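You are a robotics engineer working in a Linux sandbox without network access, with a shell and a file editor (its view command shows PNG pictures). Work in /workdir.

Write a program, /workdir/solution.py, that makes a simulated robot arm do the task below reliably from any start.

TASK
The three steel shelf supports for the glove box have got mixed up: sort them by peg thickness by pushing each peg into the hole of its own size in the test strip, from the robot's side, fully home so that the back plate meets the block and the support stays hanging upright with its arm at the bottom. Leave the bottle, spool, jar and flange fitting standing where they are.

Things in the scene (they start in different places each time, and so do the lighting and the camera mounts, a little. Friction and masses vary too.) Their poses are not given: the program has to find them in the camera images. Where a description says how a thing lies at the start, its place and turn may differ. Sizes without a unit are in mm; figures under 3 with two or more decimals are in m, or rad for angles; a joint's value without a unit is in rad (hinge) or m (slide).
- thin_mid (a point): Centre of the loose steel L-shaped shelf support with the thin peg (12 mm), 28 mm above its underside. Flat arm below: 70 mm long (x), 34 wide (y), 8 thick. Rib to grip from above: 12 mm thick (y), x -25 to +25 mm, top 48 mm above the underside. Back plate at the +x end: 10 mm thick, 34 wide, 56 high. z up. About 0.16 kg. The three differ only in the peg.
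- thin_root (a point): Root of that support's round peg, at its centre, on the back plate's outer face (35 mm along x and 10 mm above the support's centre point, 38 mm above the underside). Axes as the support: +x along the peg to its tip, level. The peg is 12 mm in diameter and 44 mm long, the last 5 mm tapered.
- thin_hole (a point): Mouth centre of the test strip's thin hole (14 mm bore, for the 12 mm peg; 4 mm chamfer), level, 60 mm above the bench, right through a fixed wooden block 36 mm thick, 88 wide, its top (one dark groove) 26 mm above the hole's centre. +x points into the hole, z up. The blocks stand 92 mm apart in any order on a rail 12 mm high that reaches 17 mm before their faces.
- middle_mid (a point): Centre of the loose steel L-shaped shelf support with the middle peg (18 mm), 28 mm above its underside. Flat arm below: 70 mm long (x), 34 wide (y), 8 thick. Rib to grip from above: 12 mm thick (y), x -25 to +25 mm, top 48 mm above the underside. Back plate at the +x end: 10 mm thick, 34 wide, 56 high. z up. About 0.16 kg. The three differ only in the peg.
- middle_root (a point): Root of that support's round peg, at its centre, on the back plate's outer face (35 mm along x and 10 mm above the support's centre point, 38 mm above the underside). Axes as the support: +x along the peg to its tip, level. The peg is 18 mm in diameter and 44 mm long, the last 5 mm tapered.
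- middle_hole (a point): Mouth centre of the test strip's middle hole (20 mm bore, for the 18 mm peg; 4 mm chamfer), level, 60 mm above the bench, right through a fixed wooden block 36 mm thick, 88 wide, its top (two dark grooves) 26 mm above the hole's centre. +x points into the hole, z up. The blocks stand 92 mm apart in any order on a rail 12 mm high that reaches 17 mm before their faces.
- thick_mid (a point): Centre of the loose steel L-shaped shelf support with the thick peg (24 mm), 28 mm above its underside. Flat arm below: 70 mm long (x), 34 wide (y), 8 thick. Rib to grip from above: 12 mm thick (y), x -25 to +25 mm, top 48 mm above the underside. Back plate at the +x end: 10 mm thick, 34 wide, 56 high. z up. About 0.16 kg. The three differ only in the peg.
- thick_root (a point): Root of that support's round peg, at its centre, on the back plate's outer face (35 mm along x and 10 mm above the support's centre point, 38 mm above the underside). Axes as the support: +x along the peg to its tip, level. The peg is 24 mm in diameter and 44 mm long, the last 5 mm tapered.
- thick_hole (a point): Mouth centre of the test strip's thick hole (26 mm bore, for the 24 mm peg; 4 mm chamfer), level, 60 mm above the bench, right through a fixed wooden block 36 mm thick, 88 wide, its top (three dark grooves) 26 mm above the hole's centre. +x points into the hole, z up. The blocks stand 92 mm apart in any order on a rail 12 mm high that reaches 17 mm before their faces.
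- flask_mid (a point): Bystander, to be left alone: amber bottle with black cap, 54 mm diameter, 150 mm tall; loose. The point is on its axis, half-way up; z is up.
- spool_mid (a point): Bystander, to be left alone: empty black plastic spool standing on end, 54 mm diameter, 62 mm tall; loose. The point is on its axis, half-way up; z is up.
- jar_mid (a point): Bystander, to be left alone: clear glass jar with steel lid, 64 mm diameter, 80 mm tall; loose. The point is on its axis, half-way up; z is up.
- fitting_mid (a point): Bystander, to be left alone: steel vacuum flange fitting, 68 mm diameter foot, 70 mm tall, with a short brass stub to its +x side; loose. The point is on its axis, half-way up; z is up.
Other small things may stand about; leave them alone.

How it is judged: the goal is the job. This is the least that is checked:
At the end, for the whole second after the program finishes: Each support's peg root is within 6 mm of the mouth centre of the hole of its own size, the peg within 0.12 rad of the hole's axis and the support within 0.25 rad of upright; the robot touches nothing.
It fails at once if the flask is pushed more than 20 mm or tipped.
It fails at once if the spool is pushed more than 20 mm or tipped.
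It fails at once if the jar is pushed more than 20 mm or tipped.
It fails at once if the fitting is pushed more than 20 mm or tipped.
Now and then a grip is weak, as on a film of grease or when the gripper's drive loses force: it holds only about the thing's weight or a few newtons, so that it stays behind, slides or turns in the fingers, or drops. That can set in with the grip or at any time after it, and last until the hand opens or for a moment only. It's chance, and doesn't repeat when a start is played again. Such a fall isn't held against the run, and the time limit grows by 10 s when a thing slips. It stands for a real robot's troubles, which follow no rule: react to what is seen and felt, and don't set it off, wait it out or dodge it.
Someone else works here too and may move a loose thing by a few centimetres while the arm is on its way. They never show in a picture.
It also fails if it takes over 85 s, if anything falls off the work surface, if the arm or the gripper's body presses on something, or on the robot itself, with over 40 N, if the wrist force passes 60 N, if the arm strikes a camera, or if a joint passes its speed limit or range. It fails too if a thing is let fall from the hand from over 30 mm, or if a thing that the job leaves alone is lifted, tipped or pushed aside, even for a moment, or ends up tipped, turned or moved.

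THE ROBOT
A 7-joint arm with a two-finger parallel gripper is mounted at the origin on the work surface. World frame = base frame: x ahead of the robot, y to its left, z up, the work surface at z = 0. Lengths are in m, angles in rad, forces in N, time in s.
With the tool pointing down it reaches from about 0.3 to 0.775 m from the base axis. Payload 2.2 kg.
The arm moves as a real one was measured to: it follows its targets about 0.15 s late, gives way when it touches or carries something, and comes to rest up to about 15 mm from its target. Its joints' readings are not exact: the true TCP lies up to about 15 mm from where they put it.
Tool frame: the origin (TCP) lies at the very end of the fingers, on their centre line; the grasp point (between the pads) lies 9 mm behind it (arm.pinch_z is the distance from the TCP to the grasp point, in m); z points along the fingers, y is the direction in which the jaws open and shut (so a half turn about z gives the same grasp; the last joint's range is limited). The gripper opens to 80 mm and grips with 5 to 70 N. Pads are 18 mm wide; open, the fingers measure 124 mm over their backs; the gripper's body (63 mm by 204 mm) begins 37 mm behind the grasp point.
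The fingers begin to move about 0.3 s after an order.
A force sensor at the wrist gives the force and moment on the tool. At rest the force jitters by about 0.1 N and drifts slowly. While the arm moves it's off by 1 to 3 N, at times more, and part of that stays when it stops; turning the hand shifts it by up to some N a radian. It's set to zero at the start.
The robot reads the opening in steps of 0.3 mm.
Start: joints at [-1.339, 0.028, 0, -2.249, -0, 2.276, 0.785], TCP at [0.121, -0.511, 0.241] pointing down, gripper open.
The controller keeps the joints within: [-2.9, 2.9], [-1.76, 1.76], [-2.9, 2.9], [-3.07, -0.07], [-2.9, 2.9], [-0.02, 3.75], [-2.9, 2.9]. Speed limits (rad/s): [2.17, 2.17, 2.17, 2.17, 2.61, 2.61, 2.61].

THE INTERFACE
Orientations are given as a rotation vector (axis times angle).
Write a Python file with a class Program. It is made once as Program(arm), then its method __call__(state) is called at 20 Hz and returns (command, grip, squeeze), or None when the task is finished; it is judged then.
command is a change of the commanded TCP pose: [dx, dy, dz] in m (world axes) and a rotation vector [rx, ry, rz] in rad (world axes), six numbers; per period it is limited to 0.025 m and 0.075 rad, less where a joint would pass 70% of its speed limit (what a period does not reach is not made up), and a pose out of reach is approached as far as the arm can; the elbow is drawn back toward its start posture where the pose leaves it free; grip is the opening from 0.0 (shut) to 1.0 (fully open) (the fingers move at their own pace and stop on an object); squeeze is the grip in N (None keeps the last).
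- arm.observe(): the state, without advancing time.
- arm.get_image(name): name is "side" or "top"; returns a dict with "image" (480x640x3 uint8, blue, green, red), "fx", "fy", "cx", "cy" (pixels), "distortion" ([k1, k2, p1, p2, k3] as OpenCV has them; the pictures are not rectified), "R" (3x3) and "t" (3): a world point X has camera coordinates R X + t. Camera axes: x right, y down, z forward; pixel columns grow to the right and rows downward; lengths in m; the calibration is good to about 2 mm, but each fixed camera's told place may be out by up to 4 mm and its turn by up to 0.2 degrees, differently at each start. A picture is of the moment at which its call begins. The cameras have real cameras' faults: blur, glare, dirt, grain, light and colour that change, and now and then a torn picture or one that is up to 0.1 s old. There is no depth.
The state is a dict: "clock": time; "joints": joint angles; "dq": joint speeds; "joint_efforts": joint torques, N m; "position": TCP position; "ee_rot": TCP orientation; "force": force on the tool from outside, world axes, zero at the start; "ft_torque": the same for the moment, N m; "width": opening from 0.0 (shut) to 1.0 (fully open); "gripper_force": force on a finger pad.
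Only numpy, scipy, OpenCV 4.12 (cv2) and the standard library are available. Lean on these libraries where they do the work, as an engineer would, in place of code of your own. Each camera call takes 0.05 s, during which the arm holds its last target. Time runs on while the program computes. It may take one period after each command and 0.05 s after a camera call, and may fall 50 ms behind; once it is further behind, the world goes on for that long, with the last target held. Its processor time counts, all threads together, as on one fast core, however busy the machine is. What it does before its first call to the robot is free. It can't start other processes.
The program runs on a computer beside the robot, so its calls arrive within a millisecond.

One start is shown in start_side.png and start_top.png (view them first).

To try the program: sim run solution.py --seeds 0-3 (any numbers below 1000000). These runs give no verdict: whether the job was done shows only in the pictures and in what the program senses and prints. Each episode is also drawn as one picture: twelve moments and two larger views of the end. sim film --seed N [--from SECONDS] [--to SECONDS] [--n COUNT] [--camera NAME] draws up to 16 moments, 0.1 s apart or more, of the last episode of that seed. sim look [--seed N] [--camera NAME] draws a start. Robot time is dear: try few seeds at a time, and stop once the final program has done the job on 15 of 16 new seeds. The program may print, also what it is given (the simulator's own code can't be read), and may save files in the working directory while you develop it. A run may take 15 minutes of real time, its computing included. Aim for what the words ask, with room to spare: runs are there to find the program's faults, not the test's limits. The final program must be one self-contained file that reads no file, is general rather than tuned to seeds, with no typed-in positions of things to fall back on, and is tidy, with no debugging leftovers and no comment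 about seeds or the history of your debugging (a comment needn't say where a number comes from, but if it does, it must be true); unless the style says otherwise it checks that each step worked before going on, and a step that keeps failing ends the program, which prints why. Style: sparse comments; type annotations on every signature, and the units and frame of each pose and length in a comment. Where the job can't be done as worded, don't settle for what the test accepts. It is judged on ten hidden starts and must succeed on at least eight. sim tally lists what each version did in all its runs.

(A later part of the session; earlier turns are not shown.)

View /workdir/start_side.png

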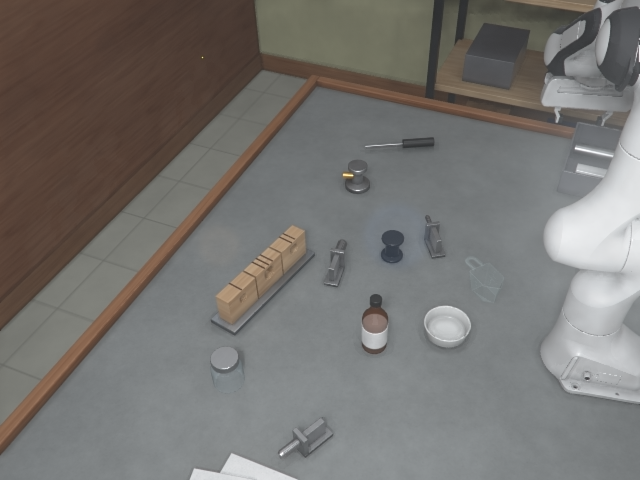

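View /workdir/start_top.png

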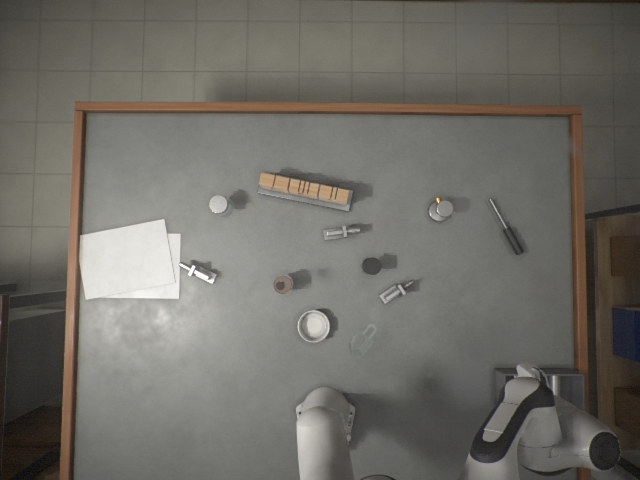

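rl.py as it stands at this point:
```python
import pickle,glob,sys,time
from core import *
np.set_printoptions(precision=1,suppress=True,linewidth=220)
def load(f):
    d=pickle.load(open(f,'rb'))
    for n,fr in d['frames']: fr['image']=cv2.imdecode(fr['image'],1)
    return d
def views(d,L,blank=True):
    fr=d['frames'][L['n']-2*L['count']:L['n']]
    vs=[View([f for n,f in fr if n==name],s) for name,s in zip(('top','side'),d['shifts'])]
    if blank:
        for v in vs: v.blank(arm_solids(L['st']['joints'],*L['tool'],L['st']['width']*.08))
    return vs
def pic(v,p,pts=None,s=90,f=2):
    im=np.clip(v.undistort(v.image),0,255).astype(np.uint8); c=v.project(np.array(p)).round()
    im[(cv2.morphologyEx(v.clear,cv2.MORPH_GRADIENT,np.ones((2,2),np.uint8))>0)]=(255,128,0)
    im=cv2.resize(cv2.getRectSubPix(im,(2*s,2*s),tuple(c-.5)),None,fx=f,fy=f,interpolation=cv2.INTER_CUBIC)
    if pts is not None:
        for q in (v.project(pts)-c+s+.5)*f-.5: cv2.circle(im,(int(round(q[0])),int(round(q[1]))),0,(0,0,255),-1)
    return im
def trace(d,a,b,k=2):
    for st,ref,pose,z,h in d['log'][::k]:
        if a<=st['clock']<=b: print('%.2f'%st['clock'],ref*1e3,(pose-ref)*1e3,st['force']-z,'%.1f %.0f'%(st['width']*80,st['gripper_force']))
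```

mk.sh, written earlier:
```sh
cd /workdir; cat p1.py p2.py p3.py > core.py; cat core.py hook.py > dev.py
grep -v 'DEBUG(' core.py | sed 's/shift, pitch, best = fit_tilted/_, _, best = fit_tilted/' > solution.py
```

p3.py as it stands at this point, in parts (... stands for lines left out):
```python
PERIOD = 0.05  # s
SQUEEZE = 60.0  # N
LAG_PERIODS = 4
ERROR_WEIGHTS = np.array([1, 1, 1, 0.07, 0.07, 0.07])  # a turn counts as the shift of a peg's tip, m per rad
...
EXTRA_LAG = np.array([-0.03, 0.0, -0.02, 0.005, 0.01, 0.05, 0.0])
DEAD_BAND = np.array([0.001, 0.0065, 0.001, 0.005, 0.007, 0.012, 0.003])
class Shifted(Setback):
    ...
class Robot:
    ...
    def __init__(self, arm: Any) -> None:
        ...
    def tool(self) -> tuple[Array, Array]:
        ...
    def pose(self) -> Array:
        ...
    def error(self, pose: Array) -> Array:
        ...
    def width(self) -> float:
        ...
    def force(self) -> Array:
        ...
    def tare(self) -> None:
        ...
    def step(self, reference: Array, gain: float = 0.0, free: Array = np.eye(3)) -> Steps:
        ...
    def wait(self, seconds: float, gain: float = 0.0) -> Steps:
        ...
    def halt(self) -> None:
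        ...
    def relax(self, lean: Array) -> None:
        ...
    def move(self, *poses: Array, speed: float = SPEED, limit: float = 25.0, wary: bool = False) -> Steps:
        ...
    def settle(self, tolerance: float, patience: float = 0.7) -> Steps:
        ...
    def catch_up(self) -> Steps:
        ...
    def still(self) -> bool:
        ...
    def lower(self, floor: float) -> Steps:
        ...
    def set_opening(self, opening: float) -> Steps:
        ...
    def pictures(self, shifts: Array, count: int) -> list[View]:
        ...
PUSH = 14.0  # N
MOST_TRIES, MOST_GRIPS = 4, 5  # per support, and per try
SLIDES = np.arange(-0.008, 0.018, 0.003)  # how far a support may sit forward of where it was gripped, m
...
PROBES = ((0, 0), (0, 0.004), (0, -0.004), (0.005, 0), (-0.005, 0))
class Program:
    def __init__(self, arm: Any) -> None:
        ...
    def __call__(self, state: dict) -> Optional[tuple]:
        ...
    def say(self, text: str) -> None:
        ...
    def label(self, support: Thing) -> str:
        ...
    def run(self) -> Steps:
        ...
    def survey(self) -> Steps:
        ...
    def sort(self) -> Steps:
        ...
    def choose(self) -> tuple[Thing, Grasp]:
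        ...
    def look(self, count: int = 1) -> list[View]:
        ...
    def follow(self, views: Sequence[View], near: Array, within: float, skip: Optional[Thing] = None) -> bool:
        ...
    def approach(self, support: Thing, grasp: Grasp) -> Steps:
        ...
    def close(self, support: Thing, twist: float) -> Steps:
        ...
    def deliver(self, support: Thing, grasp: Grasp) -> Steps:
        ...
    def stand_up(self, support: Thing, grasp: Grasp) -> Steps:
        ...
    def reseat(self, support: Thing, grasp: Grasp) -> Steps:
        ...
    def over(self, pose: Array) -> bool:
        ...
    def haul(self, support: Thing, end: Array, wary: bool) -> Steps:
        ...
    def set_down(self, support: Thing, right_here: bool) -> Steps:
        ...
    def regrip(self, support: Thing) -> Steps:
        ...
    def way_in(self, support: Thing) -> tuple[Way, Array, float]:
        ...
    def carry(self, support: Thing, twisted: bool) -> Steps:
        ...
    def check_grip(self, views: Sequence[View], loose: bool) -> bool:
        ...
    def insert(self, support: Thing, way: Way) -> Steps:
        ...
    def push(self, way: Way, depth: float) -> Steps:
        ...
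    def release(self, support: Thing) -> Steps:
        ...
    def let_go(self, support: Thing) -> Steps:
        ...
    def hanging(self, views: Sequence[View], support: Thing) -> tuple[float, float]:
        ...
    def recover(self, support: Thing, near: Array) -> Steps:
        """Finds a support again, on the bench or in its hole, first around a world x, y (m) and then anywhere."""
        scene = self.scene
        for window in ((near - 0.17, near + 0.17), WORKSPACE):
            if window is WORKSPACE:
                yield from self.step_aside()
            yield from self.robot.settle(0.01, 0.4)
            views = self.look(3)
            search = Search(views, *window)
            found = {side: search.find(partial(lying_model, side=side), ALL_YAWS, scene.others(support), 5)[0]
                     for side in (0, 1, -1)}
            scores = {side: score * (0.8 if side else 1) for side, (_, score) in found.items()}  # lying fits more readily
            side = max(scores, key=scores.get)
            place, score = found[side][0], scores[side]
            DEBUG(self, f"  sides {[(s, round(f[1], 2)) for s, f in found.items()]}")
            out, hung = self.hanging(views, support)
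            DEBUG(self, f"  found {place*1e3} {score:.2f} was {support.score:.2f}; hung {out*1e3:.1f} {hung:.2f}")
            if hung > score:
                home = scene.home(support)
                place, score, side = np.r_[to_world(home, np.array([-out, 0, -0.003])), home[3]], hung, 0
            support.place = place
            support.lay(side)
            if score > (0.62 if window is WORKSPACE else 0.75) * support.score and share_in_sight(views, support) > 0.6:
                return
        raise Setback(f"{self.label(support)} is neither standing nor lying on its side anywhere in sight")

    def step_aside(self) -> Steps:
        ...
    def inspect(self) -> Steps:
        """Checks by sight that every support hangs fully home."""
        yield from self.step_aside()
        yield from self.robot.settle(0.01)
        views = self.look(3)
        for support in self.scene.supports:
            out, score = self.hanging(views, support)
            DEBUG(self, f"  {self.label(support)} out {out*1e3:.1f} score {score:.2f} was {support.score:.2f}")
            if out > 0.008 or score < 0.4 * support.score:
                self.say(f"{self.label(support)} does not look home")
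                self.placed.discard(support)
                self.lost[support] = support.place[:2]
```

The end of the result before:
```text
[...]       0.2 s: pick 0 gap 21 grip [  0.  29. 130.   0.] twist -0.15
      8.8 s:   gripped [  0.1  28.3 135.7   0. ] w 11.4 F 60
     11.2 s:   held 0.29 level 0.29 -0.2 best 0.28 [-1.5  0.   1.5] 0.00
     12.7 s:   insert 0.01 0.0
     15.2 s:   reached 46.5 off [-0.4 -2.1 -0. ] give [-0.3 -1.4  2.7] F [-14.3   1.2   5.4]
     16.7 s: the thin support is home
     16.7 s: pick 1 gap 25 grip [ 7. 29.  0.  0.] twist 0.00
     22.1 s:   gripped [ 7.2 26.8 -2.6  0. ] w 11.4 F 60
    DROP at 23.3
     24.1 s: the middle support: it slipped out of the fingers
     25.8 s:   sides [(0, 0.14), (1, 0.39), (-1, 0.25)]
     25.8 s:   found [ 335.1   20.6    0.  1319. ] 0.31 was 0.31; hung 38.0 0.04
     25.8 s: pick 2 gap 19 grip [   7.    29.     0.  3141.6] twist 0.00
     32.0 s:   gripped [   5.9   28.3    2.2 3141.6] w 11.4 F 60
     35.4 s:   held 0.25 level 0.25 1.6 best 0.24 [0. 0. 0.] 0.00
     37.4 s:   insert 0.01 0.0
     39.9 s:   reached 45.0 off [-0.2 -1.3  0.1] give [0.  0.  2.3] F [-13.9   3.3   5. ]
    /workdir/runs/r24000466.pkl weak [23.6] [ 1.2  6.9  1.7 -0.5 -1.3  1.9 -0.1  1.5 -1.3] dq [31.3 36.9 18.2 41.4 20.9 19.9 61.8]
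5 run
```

```bash
cd /workdir && cat > s6.py <<'E'
from rl import *
cols=[]
for f in ('r23944171','r24000466'):
    d=load('runs/%s.pkl'%f)
    sc=Scene([View([x for n,x in d['frames'][:6] if n==name],np.zeros(3)) for name in('top','side')])
    k=[i for i,l in enumerate(d['looks']) if l['tag']=='recover'][-1]
    for L in d['looks'][k:k+4]: print(L['st']['clock'],np.array(L['places'])[1:,[0,1,3]].ravel()*1e3)
    L=d['looks'][k]; sup=sc.supports[L['sup']]
    for t,p in zip(sc.others(None),d['looks'][k+1]['places']): t.place=p
    sup.lay(int(f=='r24000466')); g=plan_grasp(sc,sup,L['pose']); print(g)
    cols.append(np.vstack([pic(v,sup.place[:3],None,220,1) for v in views(d,d['looks'][k+2])]))
cv2.imwrite('pics/a.png',np.hstack(cols))
E
python3 s6.py
```

View /workdir/pics/a.png

```text
40.975 [ 411.5 -177.     0.   426.   104.5    0.   631.5  381.     0.   623.  -294.5    0.   416.   364.5 5895.5  638.7   49.7  192.3  305.2 -345.5 6172.3]
44.0333 [ 411.5 -177.     0.   426.   104.5    0.   631.5  381.     0.   623.  -294.5    0.   416.   364.5 5895.5  638.7   49.7  192.3  390.4 -230.4 5708.7]
45.7917 [ 418.  -107.     0.   426.   104.5    0.   631.5  381.     0.   623.  -294.5    0.   416.   364.5 5895.5  638.7   49.7  192.3  390.3 -230.5 5713.7]
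51.45 [ 418.  -107.     0.   426.   104.5    0.   631.5  381.     0.   623.  -294.5    0.   416.2  364.3 5895.5  638.7   49.7  192.3  390.3 -230.5 5713.7]
Grasp(pose=array([ 0.4, -0.2,  0. , -0.6,  0. ]), grip=array([0., 0., 0., 0.]), twisted=np.False_, gap=-0.021999996379017832)
25.75 [ 438.  -162.     0.   417.5  110.5    0.   615.5  327.     0.   631.  -283.     0.   558.6 -127.1 -198.4  534.3  230.2 3957.   425.  -272.5  913.8]
28.3333 [ 438.  -162.     0.   417.5  110.5    0.   615.5  327.     0.   631.  -283.     0.   558.6 -127.1 -198.4  534.3  230.2 3957.   335.1   20.6 1319. ]
29.6167 [ 438.  -162.     0.   417.5  110.5    0.   615.5  327.     0.   631.  -283.     0.   558.6 -127.1 -198.4  534.3  230.3 3952.   335.1   19.7 1321.5]
35.375 [ 438.  -162.     0.   417.5  110.5    0.   615.5  327.     0.   631.  -283.     0.   558.6 -127.1 -198.4  534.3  230.7 3947.   335.1   19.7 1321.5]
Grasp(pose=array([ 0.4,  0. ,  0. , -0.3,  0.9]), grip=array([ 0. ,  0. ,  0. , -1.6]), twisted=False, gap=-0.0362479678094387)
```

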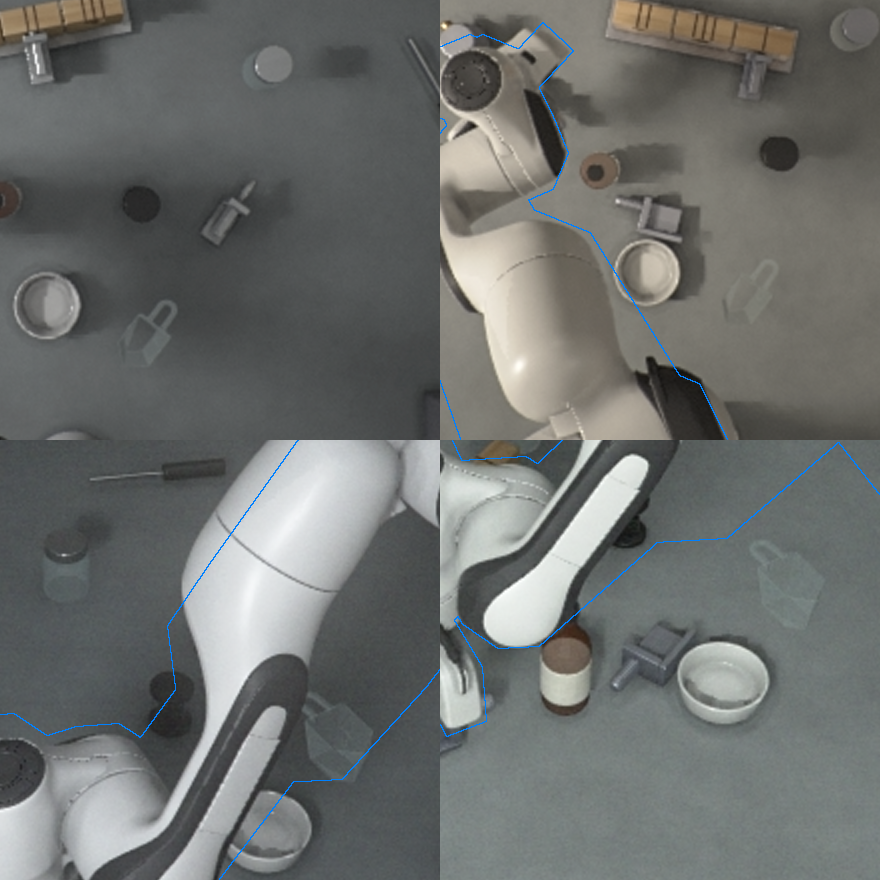

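```bash
cd /workdir && python3 - <<'E'
def sub(f,*pairs):
    s=open(f).read()
    for a,b in pairs:
        assert s.count(a)==1,(a,s.count(a)); s=s.replace(a,b)
    open(f,'w').write(s)
sub('p3.py',
('''share_in_sight(views, support) > 0.6:
''','''share_in_sight(views, support) > 0.6:
                self.follow(views, place, 0.25, support)
'''),
('''            DEBUG(self, f"  {self.label(support)} out {out*1e3:.1f} score {score:.2f} was {support.score:.2f}")
            if out > 0.008 or score < 0.4 * support.score:
''','''            DEBUG(self, f"  {self.label(support)} score {score:.2f} was {support.score:.2f}")
            if out < 0.0065 and score > 0.4 * support.score:
                self.say(f"{self.label(support)} is seen hanging, its root {out * 1000:.0f} mm before the mouth")
            else:
'''))
E
cat > short.py <<'E'

Dev = Program
class Program(Dev):
    n=0
    def release(s, sup):
        s.n+=1
        if s.n==2:
            ro=s.robot
            yield from ro.move(ro.reference-np.r_[0.011*turn(ro.reference[3]-s.grip[3])[:,0],0,0],speed=.03,limit=40)
            yield from ro.wait(.3); ro.relax(np.zeros(3))
        yield from super().release(sup)
E
sh mk.sh; cat dev.py short.py > devshort.py;  mv runs/*.pkl old/; sim run devshort.py --seeds 53,54 | grep -v drawn; cat v6.py
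```

```text
seed 53: ran (50.85 s, 2.75 s of it while the program computed)
  peaks (forces smoothed over 0.04 s; joint_speed as a share of its limit): {'wrist_N': 16.3, 'joint_speed': 0.69}
  printed:
      0.2 s: strip [647.2 106.7   0.  172.5] holes (0, 1, 2) margin 4.9 1:[ 367.5  266.     0.  5860.5] 2:[ 453.5 -391.5    0.  1570.8] 0:[ 544.   -69.     0.  5457.8]
      0.2 s: pick 0 gap 20 grip [ 7. 34.  0.  0.] twist 0.00
      7.3 s:   gripped [ 8.  33.9 -9.1  0. ] w 11.4 F 60
     10.2 s:   held 0.30 level 0.30 1.6 best 0.31 [ 0.   0.  -1.5] -0.10
     11.7 s:   insert 0.01 0.0
     14.1 s:   reached 42.0 off [ 0.4 -2.3 -0.2] give [ 0.1 -0.3  2.7] F [-14.5  -2.8   5.3]
     15.5 s: the thin support is home
     15.5 s: pick 1 gap 21 grip [   0.   29. -130.    0.] twist -0.15
     21.2 s:   gripped [   2.    26.7 -140.7    0. ] w 11.4 F 59
     24.2 s:   held 0.34 level 0.34 1.6 best 0.31 [ 0.   0.  -1.5] -0.10
     26.1 s:   insert 0.01 0.0
     28.5 s:   reached 42.0 off [ 0.2 -1.4  0.2] give [ 0.2 -1.1  2.9] F [-14.7  -2.5   7. ]
     31.0 s: the middle support is home
     31.0 s: pick 2 gap 10 grip [ 7. 34.  0.  0.] twist 0.00
     37.0 s:   gripped [ 6.9 34.6 -0.4  0. ] w 11.4 F 59
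     40.6 s:   held 0.31 level 0.31 -2.0 best 0.31 [-1.5  0.   1.5] 0.00
     42.2 s:   insert 0.01 0.0
     44.6 s:   reached 46.2 off [ 0.3 -1.2 -0.1] give [-0.1  0.4  2.3] F [-14.   -2.4   5.3]
     46.1 s: the thick support is home
     48.8 s:   the middle support score 0.49 was 0.43
     48.8 s: the middle support is seen hanging, its root 4 mm before the mouth
     48.8 s:   the thick support score 0.45 was 0.38
     48.8 s: the thick support is seen hanging, its root 3 mm before the mouth
     48.8 s:   the thin support score 0.46 was 0.35
     48.8 s: the thin support is seen hanging, its root 4 mm before the mouth
     48.8 s: all three supports hang in their holes
    /workdir/runs/r24146712.pkl weak [] [ 3.6  8.7  2.8  0.2  0.8 -0.9 -0.4 -1.8 -4.6] dq [30.7 31.  18.7 45.  17.2 22.4 69.1]
seed 54: ran (52.46 s, 2.96 s of it while the program computed)
  peaks (forces smoothed over 0.04 s; joint_speed as a share of its limit): {'wrist_N': 16.0, 'joint_speed': 0.57}; upsets: ['thin_support was moved 30 mm at 3.4 s']
  printed:
      0.2 s: strip [602.8 117.    0.   33.8] holes (0, 2, 1) margin 4.1 0:[ 537.5  -89.     0.  1580.8] 1:[ 442.5  398.     0.  3402.5] 2:[ 528.  -387.5    0.  5961.4]
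      0.2 s: pick 0 gap 25 grip [ 7. 29.  0.  0.] twist 0.00
      4.5 s: something has been moved
      8.6 s:   gripped [ 5.9 27.3  6.8  0. ] w 11.4 F 60
     11.4 s:   held 0.32 level 0.33 -3.8 best 0.33 [-3.  0. -3.] 0.00
     13.0 s:   insert 0.01 0.0
     15.5 s:   reached 48.4 off [-0.  -0.6  0.4] give [ 0.  -0.3  2.7] F [-13.8  -0.7   5. ]
     17.0 s: the thin support is home
     17.0 s: pick 1 gap 17 grip [   7.    29.     0.  3141.6] twist 0.00
     23.0 s:   gripped [   6.    28.9   -7.6 3141.6] w 11.4 F 60
     26.9 s:   held 0.34 level 0.34 0.4 best 0.32 [ 1.5  0.  -3. ] 0.00
     28.9 s:   insert 0.01 0.0
     31.4 s:   reached 45.9 off [ 0.  -1.1  0.3] give [-0.   0.1  2.2] F [-14.2  -0.9   5.8]
     33.9 s: the middle support is home
     33.9 s: pick 2 gap 17 grip [   7.    29.     0.  3141.6] twist 0.00
     40.0 s:   gripped [   7.1   29.9    3.8 3141.6] w 11.4 F 60
     42.9 s:   held 0.32 level 0.32 2.2 best 0.31 [ 3.   0.  -1.5] 0.00
     44.6 s:   insert 0.01 0.0
     46.9 s:   reached 43.5 off [ 0.  -1.  -0.4] give [-0.   0.3  1.9] F [-14.   -0.1   5.4]
     48.4 s: the thick support is home
     50.4 s:   the thin support score 0.43 was 0.44
     50.4 s: the thin support is seen hanging, its root 3 mm before the mouth
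     50.4 s:   the middle support score 0.38 was 0.39
     50.4 s: the middle support is seen hanging, its root 3 mm before the mouth
     50.4 s:   the thick support score 0.40 was 0.38
     50.4 s: the thick support is seen hanging, its root 2 mm before the mouth
     50.4 s: all three supports hang in their holes
    /workdir/runs/r24143197.pkl weak [] [ 2.9  8.5  3.1  1.1  2.1 -2.  -0.1 -1.9  0.3] dq [25.7 26.2 16.1 36.2  7.9 21.2 56.5]
2 run
from rl import *
rows=[]
for f in sys.argv[1:]:
    d=load(f);L=[L for L in d['looks'] if L['tag']=='inspect'][0];vs=views(d,L);P=[];t=''
    for pl in L['places'][5:]:
        b=fit_tilted(vs,hung_model,pl,np.array([PEG_ROOT,0,PEG_Z]),np.arange(-.2,.05,.02),[.001,.001,.001],5); t+='%s %.2f %.2f | '%(b[0]*1e3,*b[1:])
    print(t)
    st=L['places'][0]
    rows.append(np.vstack([pic(v,to_world(st,np.array([-.02,0,.05])),np.vstack([to_world(st,strip_model((v.eye-st[:3])@turn(st[3]))[0])]),k,f_) for v,k,f_ in zip(vs,(100,125),(5,4))]))
cv2.imwrite('pics/a.png',np.hstack(rows[:2]))
```

```bash
cd /workdir && python3 v6.py runs/r24146712.pkl runs/r24143197.pkl;  python3 -c "
from rl import *
d=pickle.load(open('runs/r24143197.pkl','rb'));trace(d,31.2,33.4,2)"
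```

View /workdir/pics/a.png

```text
[-5.  0.  2.] -0.10 0.50 | [-2.5 -0.5 -0.5] -0.06 0.45 | [-3.5  1.5  1.5] -0.06 0.47 | 
[-3.5  1.   2.5] -0.08 0.44 | [-3.   0.5 -2. ] -0.08 0.37 | [-1.5  1.  -1. ] -0.10 0.39 | 
31.25 [ 592.3  208.8   52.8 3175.3   -7.6] [-19.6  -1.9  -1.9 -10.7 -21.6] [-12.7  -0.8   5.4] 11.4 60
31.35 [ 573.6  206.9   51.2 3175.3   -7.6] [ -1.   -0.    0.  -10.8 -28.8] [-15.1  -1.    5.8] 11.4 60
31.45 [ 572.8  206.9   51.2 3175.3   -7.6] [ -0.4   0.1   0.2 -10.7 -32.5] [-14.3  -1.8   6. ] 11.4 60
31.55 [ 570.9  206.8   51.2 3175.3   -7.6] [  1.3   0.3   0.3  -9.7 -29.6] [-6.5 -1.6  5.4] 11.4 60
31.65 [ 568.1  206.7   51.2 3175.3   -7.6] [  4.1   0.5   0.1  -8.8 -21.4] [-5.1 -1.7  3.9] 11.4 60
31.75 [ 565.4  206.6   51.2 3175.3   -7.6] [  7.    1.   -0.3  -7.9 -14. ] [-2.9 -1.6  3.8] 11.4 60
31.85 [ 563.5  206.6   51.2 3175.3   -7.6] [ 8.9  1.1 -0.4 -7.3 -8.4] [-0.4 -1.2  2.6] 11.4 60
31.95 [ 562.6  206.6   51.2 3175.3   -7.6] [ 9.5  1.3 -0.7 -6.7 -3.9] [ 0.9 -1.2  2.5] 11.4 60
32.05 [ 562.6  206.6   51.2 3175.3   -7.6] [ 8.7  1.3 -0.8 -5.8 -2.2] [ 0.7 -1.3  2.3] 11.4 60
32.15 [ 562.6  206.6   51.2 3175.3   -7.6] [ 7.5  1.2 -0.7 -4.9 -2.6] [ 0.5 -1.2  2.2] 11.4 60
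32.25 [ 562.6  206.6   51.2 3175.3   -7.6] [ 6.6  1.2 -0.6 -4.3 -3. ] [ 0.4 -1.1  2.1] 11.4 60
32.35 [ 568.9  207.7   50.6 3175.3   -7.6] [ 0.  0.  0. -4. -3.] [ 0.4 -1.1  2. ] 11.4 60
32.45 [ 568.9  207.7   50.6 3175.3   -7.6] [ 0.  -0.1 -0.  -4.  -2.9] [ 0.3 -0.6  2.1] 11.4 60
32.55 [ 568.9  207.7   50.6 3175.3   -7.6] [ 0.2 -0.6 -0.  -4.5 -2.8] [0.1 0.1 1.6] 11.4 60
32.65 [ 568.9  207.7   50.6 3175.3   -7.6] [ 0.2 -0.7 -0.  -4.4 -2.9] [-0.   0.   1.5] 11.4 60
32.75 [ 568.9  207.7   50.6 3175.3   -7.6] [ 0.2 -0.7 -0.  -4.8 -3. ] [-0.1  0.1  1.7] 17.8 0
32.85 [ 567.8  207.6   51.4 3175.3   -7.6] [ 1.4 -0.7 -0.8 -4.9 -3.1] [-0.1 -0.   1.6] 21.6 0
32.95 [ 565.5  207.5   57.2 3175.3   -7.6] [ 3.6 -0.6 -6.7 -4.8 -3.2] [ 0.1 -0.1  1.5] 21.9 0
33.05 [ 563.2  207.5   68.9 3175.3   -7.6] [  5.7   0.1 -18.3  -5.2  -3.5] [ 0.2 -0.2  1.7] 21.9 0
33.15 [ 560.9  207.4   86.4 3175.3   -7.6] [  8.1   1.6 -34.5  -5.6  -1.9] [-0.4  0.6  0.4] 21.9 0
33.25 [ 560.9  207.4  106.8 3175.3   -7.6] [  9.1   2.7 -47.6  -4.5   2. ] [-0.4 -0.2 -0.6] 21.9 0
33.35 [ 560.9  207.4  127.1 3175.3   -7.6] [  9.7   2.8 -52.2  -4.3   1.4] [-0.2  0.8 -0.2] 21.9 0
```

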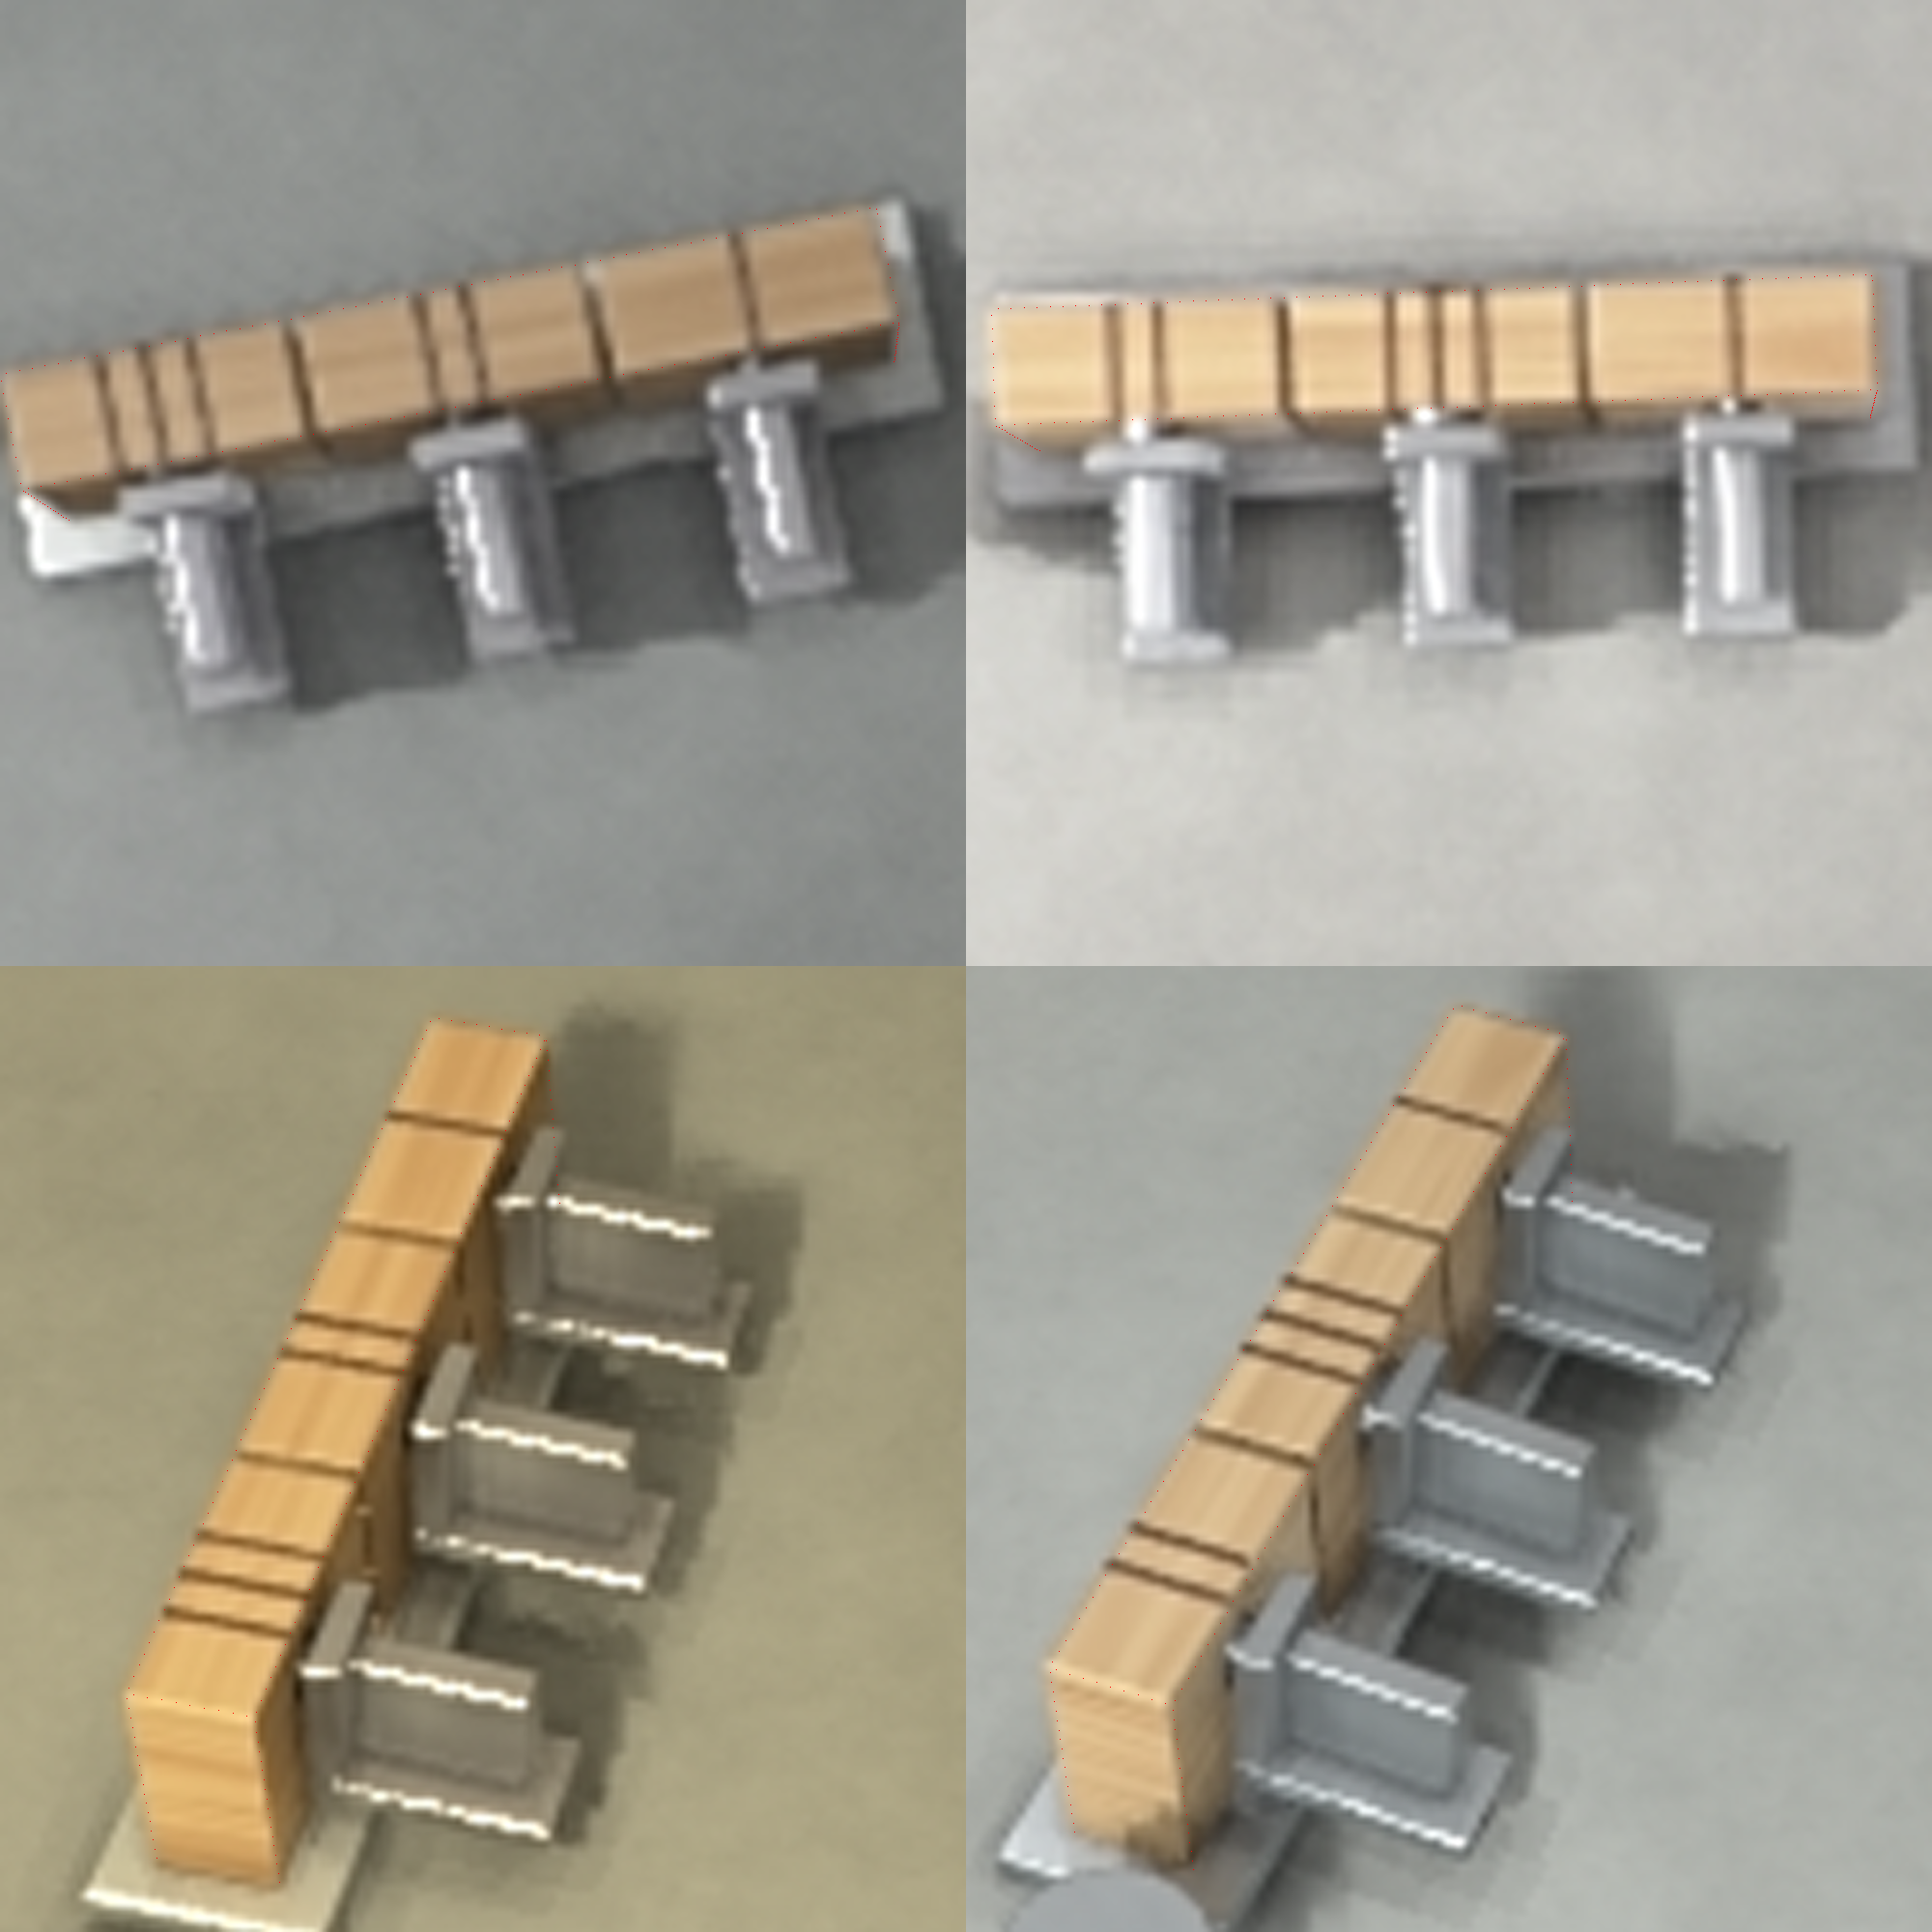

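```bash
cd /workdir && sed -i 's/0.011\*turn/0.019*turn/' short.py && cat dev.py short.py > devshort.py; sim run devshort.py --seeds 53,54 | grep -v drawn | grep -v "held\|insert"
```

```text
seed 53: ran (67.39 s, 8.09 s of it while the program computed)
  peaks (forces smoothed over 0.04 s; joint_speed as a share of its limit): {'wrist_N': 16.41, 'joint_speed': 0.69}
  printed:
      0.2 s: strip [647.2 106.7   0.  172.5] holes (0, 1, 2) margin 4.9 1:[ 367.5  266.     0.  5860.5] 2:[ 453.5 -391.5    0.  1570.8] 0:[ 544.   -69.     0.  5457.8]
      0.2 s: pick 0 gap 20 grip [ 7. 34.  0.  0.] twist 0.00
      9.8 s:   gripped [ 8.  33.9 -9.2  0. ] w 11.4 F 60
     16.7 s:   reached 42.0 off [ 0.4 -2.2 -0.2] give [ 0.1 -0.4  2.9] F [-14.5  -2.9   5.5]
     18.1 s: the thin support is home
     18.1 s: pick 1 gap 21 grip [   0.   29. -130.    0.] twist -0.15
     23.6 s:   gripped [   2.    26.8 -140.7    0. ] w 11.8 F 59
     31.0 s:   reached 41.9 off [ 0.4 -1.3  0.4] give [ 0.2 -1.1  2.7] F [-14.1  -3.    5.2]
     33.8 s: the middle support is home
     33.8 s: pick 2 gap 10 grip [ 7. 34.  0.  0.] twist 0.00
     39.9 s:   gripped [ 7.1 34.6 -0.4  0. ] w 11.4 F 59
     47.7 s:   reached 45.9 off [ 0.2 -1.4 -0.2] give [-0.   0.1  2.1] F [-13.9  -2.6   4.7]
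     49.1 s: the thick support is home
     51.9 s:   the middle support score 0.48 was 0.43
     51.9 s: the middle support does not look home
     51.9 s:   the thick support score 0.47 was 0.38
     51.9 s: the thick support is seen hanging, its root 3 mm before the mouth
     51.9 s:   the thin support score 0.45 was 0.35
     51.9 s: the thin support is seen hanging, its root 4 mm before the mouth
     52.8 s:   sides [(0, 0.26), (1, 0.22), (-1, 0.24)]
     52.8 s:   found [608.7  85.2   0.  110.9] 0.26 was 0.43; hung 13.0 0.48
     52.8 s: pick 1 gap 18 grip [ 7. 29.  0.  0.] twist 0.00
     59.5 s:   gripped [ 7.8 29.3 -5.5  0. ] w 11.4 F 60
     60.5 s:   reached 41.8 off [ 0.3 -1.2  0. ] give [ 0.  -0.1  1.2] F [-14.3  -2.8   4.8]
     61.9 s: the middle support is home
     64.0 s:   the middle support score 0.48 was 0.43
     64.0 s: the middle support is seen hanging, its root 2 mm before the mouth
     64.0 s:   the thick support score 0.46 was 0.38
     64.0 s: the thick support is seen hanging, its root 3 mm before the mouth
     64.0 s:   the thin support score 0.47 was 0.35
     64.0 s: the thin support is seen hanging, its root 4 mm before the mouth
     64.0 s: all three supports hang in their holes
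    /workdir/runs/r24317390.pkl weak [] [ 5.  10.3  1.2  1.9 -0.5 -0.9 -0.6 -2.3 -4.7] dq [30.2 31.  25.4 45.  17.2 22.4 69.1]
seed 54: ran (69.35 s, 7.9 s of it while the program computed)
  peaks (forces smoothed over 0.04 s; joint_speed as a share of its limit): {'wrist_N': 15.94, 'joint_speed': 0.57}; upsets: ['thin_support was moved 30 mm at 4.7 s']
  printed:
      0.2 s: strip [602.8 117.    0.   33.8] holes (0, 2, 1) margin 4.1 0:[ 537.5  -89.     0.  1580.8] 1:[ 442.5  398.     0.  3402.5] 2:[ 528.  -387.5    0.  5961.4]
      0.2 s: pick 0 gap 25 grip [ 7. 29.  0.  0.] twist 0.00
      5.9 s: something has been moved
     10.0 s:   gripped [ 5.9 27.3  6.8  0. ] w 11.4 F 60
     16.9 s:   reached 48.4 off [-0.  -0.6  0.4] give [ 0.  -0.2  3. ] F [-14.1  -0.5   4.9]
     18.4 s: the thin support is home
     18.4 s: pick 1 gap 17 grip [   7.    29.     0.  3141.6] twist 0.00
     24.4 s:   gripped [   6.    28.9   -7.5 3141.6] w 11.4 F 60
     32.8 s:   reached 46.0 off [-0.  -1.1  0.6] give [-0.   0.   2.7] F [-14.3  -0.5   5.4]
     35.7 s: the middle support is home
     35.7 s: pick 2 gap 20 grip [   7.    34.     0.  3141.6] twist 0.00
     41.9 s:   gripped [   6.6   34.9    3.7 3141.6] w 11.4 F 60
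     48.8 s:   reached 43.6 off [ 0.1 -0.9 -0.3] give [-0.   0.2  2.1] F [-14.8  -0.4   5.6]
     50.3 s: the thick support is home
     52.3 s:   the thin support score 0.43 was 0.44
     52.3 s: the thin support is seen hanging, its root 2 mm before the mouth
     52.3 s:   the middle support score 0.41 was 0.39
     52.3 s: the middle support does not look home
     52.3 s:   the thick support score 0.40 was 0.38
     52.3 s: the thick support is seen hanging, its root 2 mm before the mouth
     53.2 s:   sides [(0, 0.26), (1, 0.19), (-1, 0.21)]
     53.2 s:   found [559.2 194.8   0.   20. ] 0.26 was 0.39; hung 12.0 0.41
     53.2 s: pick 1 gap 19 grip [   7.    34.     0.  3141.6] twist 0.00
     60.5 s:   gripped [   7.4   33.6    7.8 3141.6] w 11.4 F 60
     61.5 s:   reached 43.6 off [ 0.2 -0.5  0. ] give [-0.   0.2  1.4] F [-13.5  -0.1   5.1]
     63.0 s: the middle support is home
     65.7 s:   the thin support score 0.43 was 0.44
     65.7 s: the thin support is seen hanging, its root 2 mm before the mouth
     65.7 s:   the middle support score 0.40 was 0.39
     65.7 s: the middle support is seen hanging, its root 2 mm before the mouth
     65.7 s:   the thick support score 0.40 was 0.38
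     65.7 s: the thick support is seen hanging, its root 2 mm before the mouth
     65.7 s: all three supports hang in their holes
    /workdir/runs/r24317671.pkl weak [] [ 2.7  8.2  4.3  0.5  2.7 -0.9 -0.1 -1.7 -0. ] dq [25.8 29.6 25.4 36.4  8.5 21.2 56.6]
2 run
```

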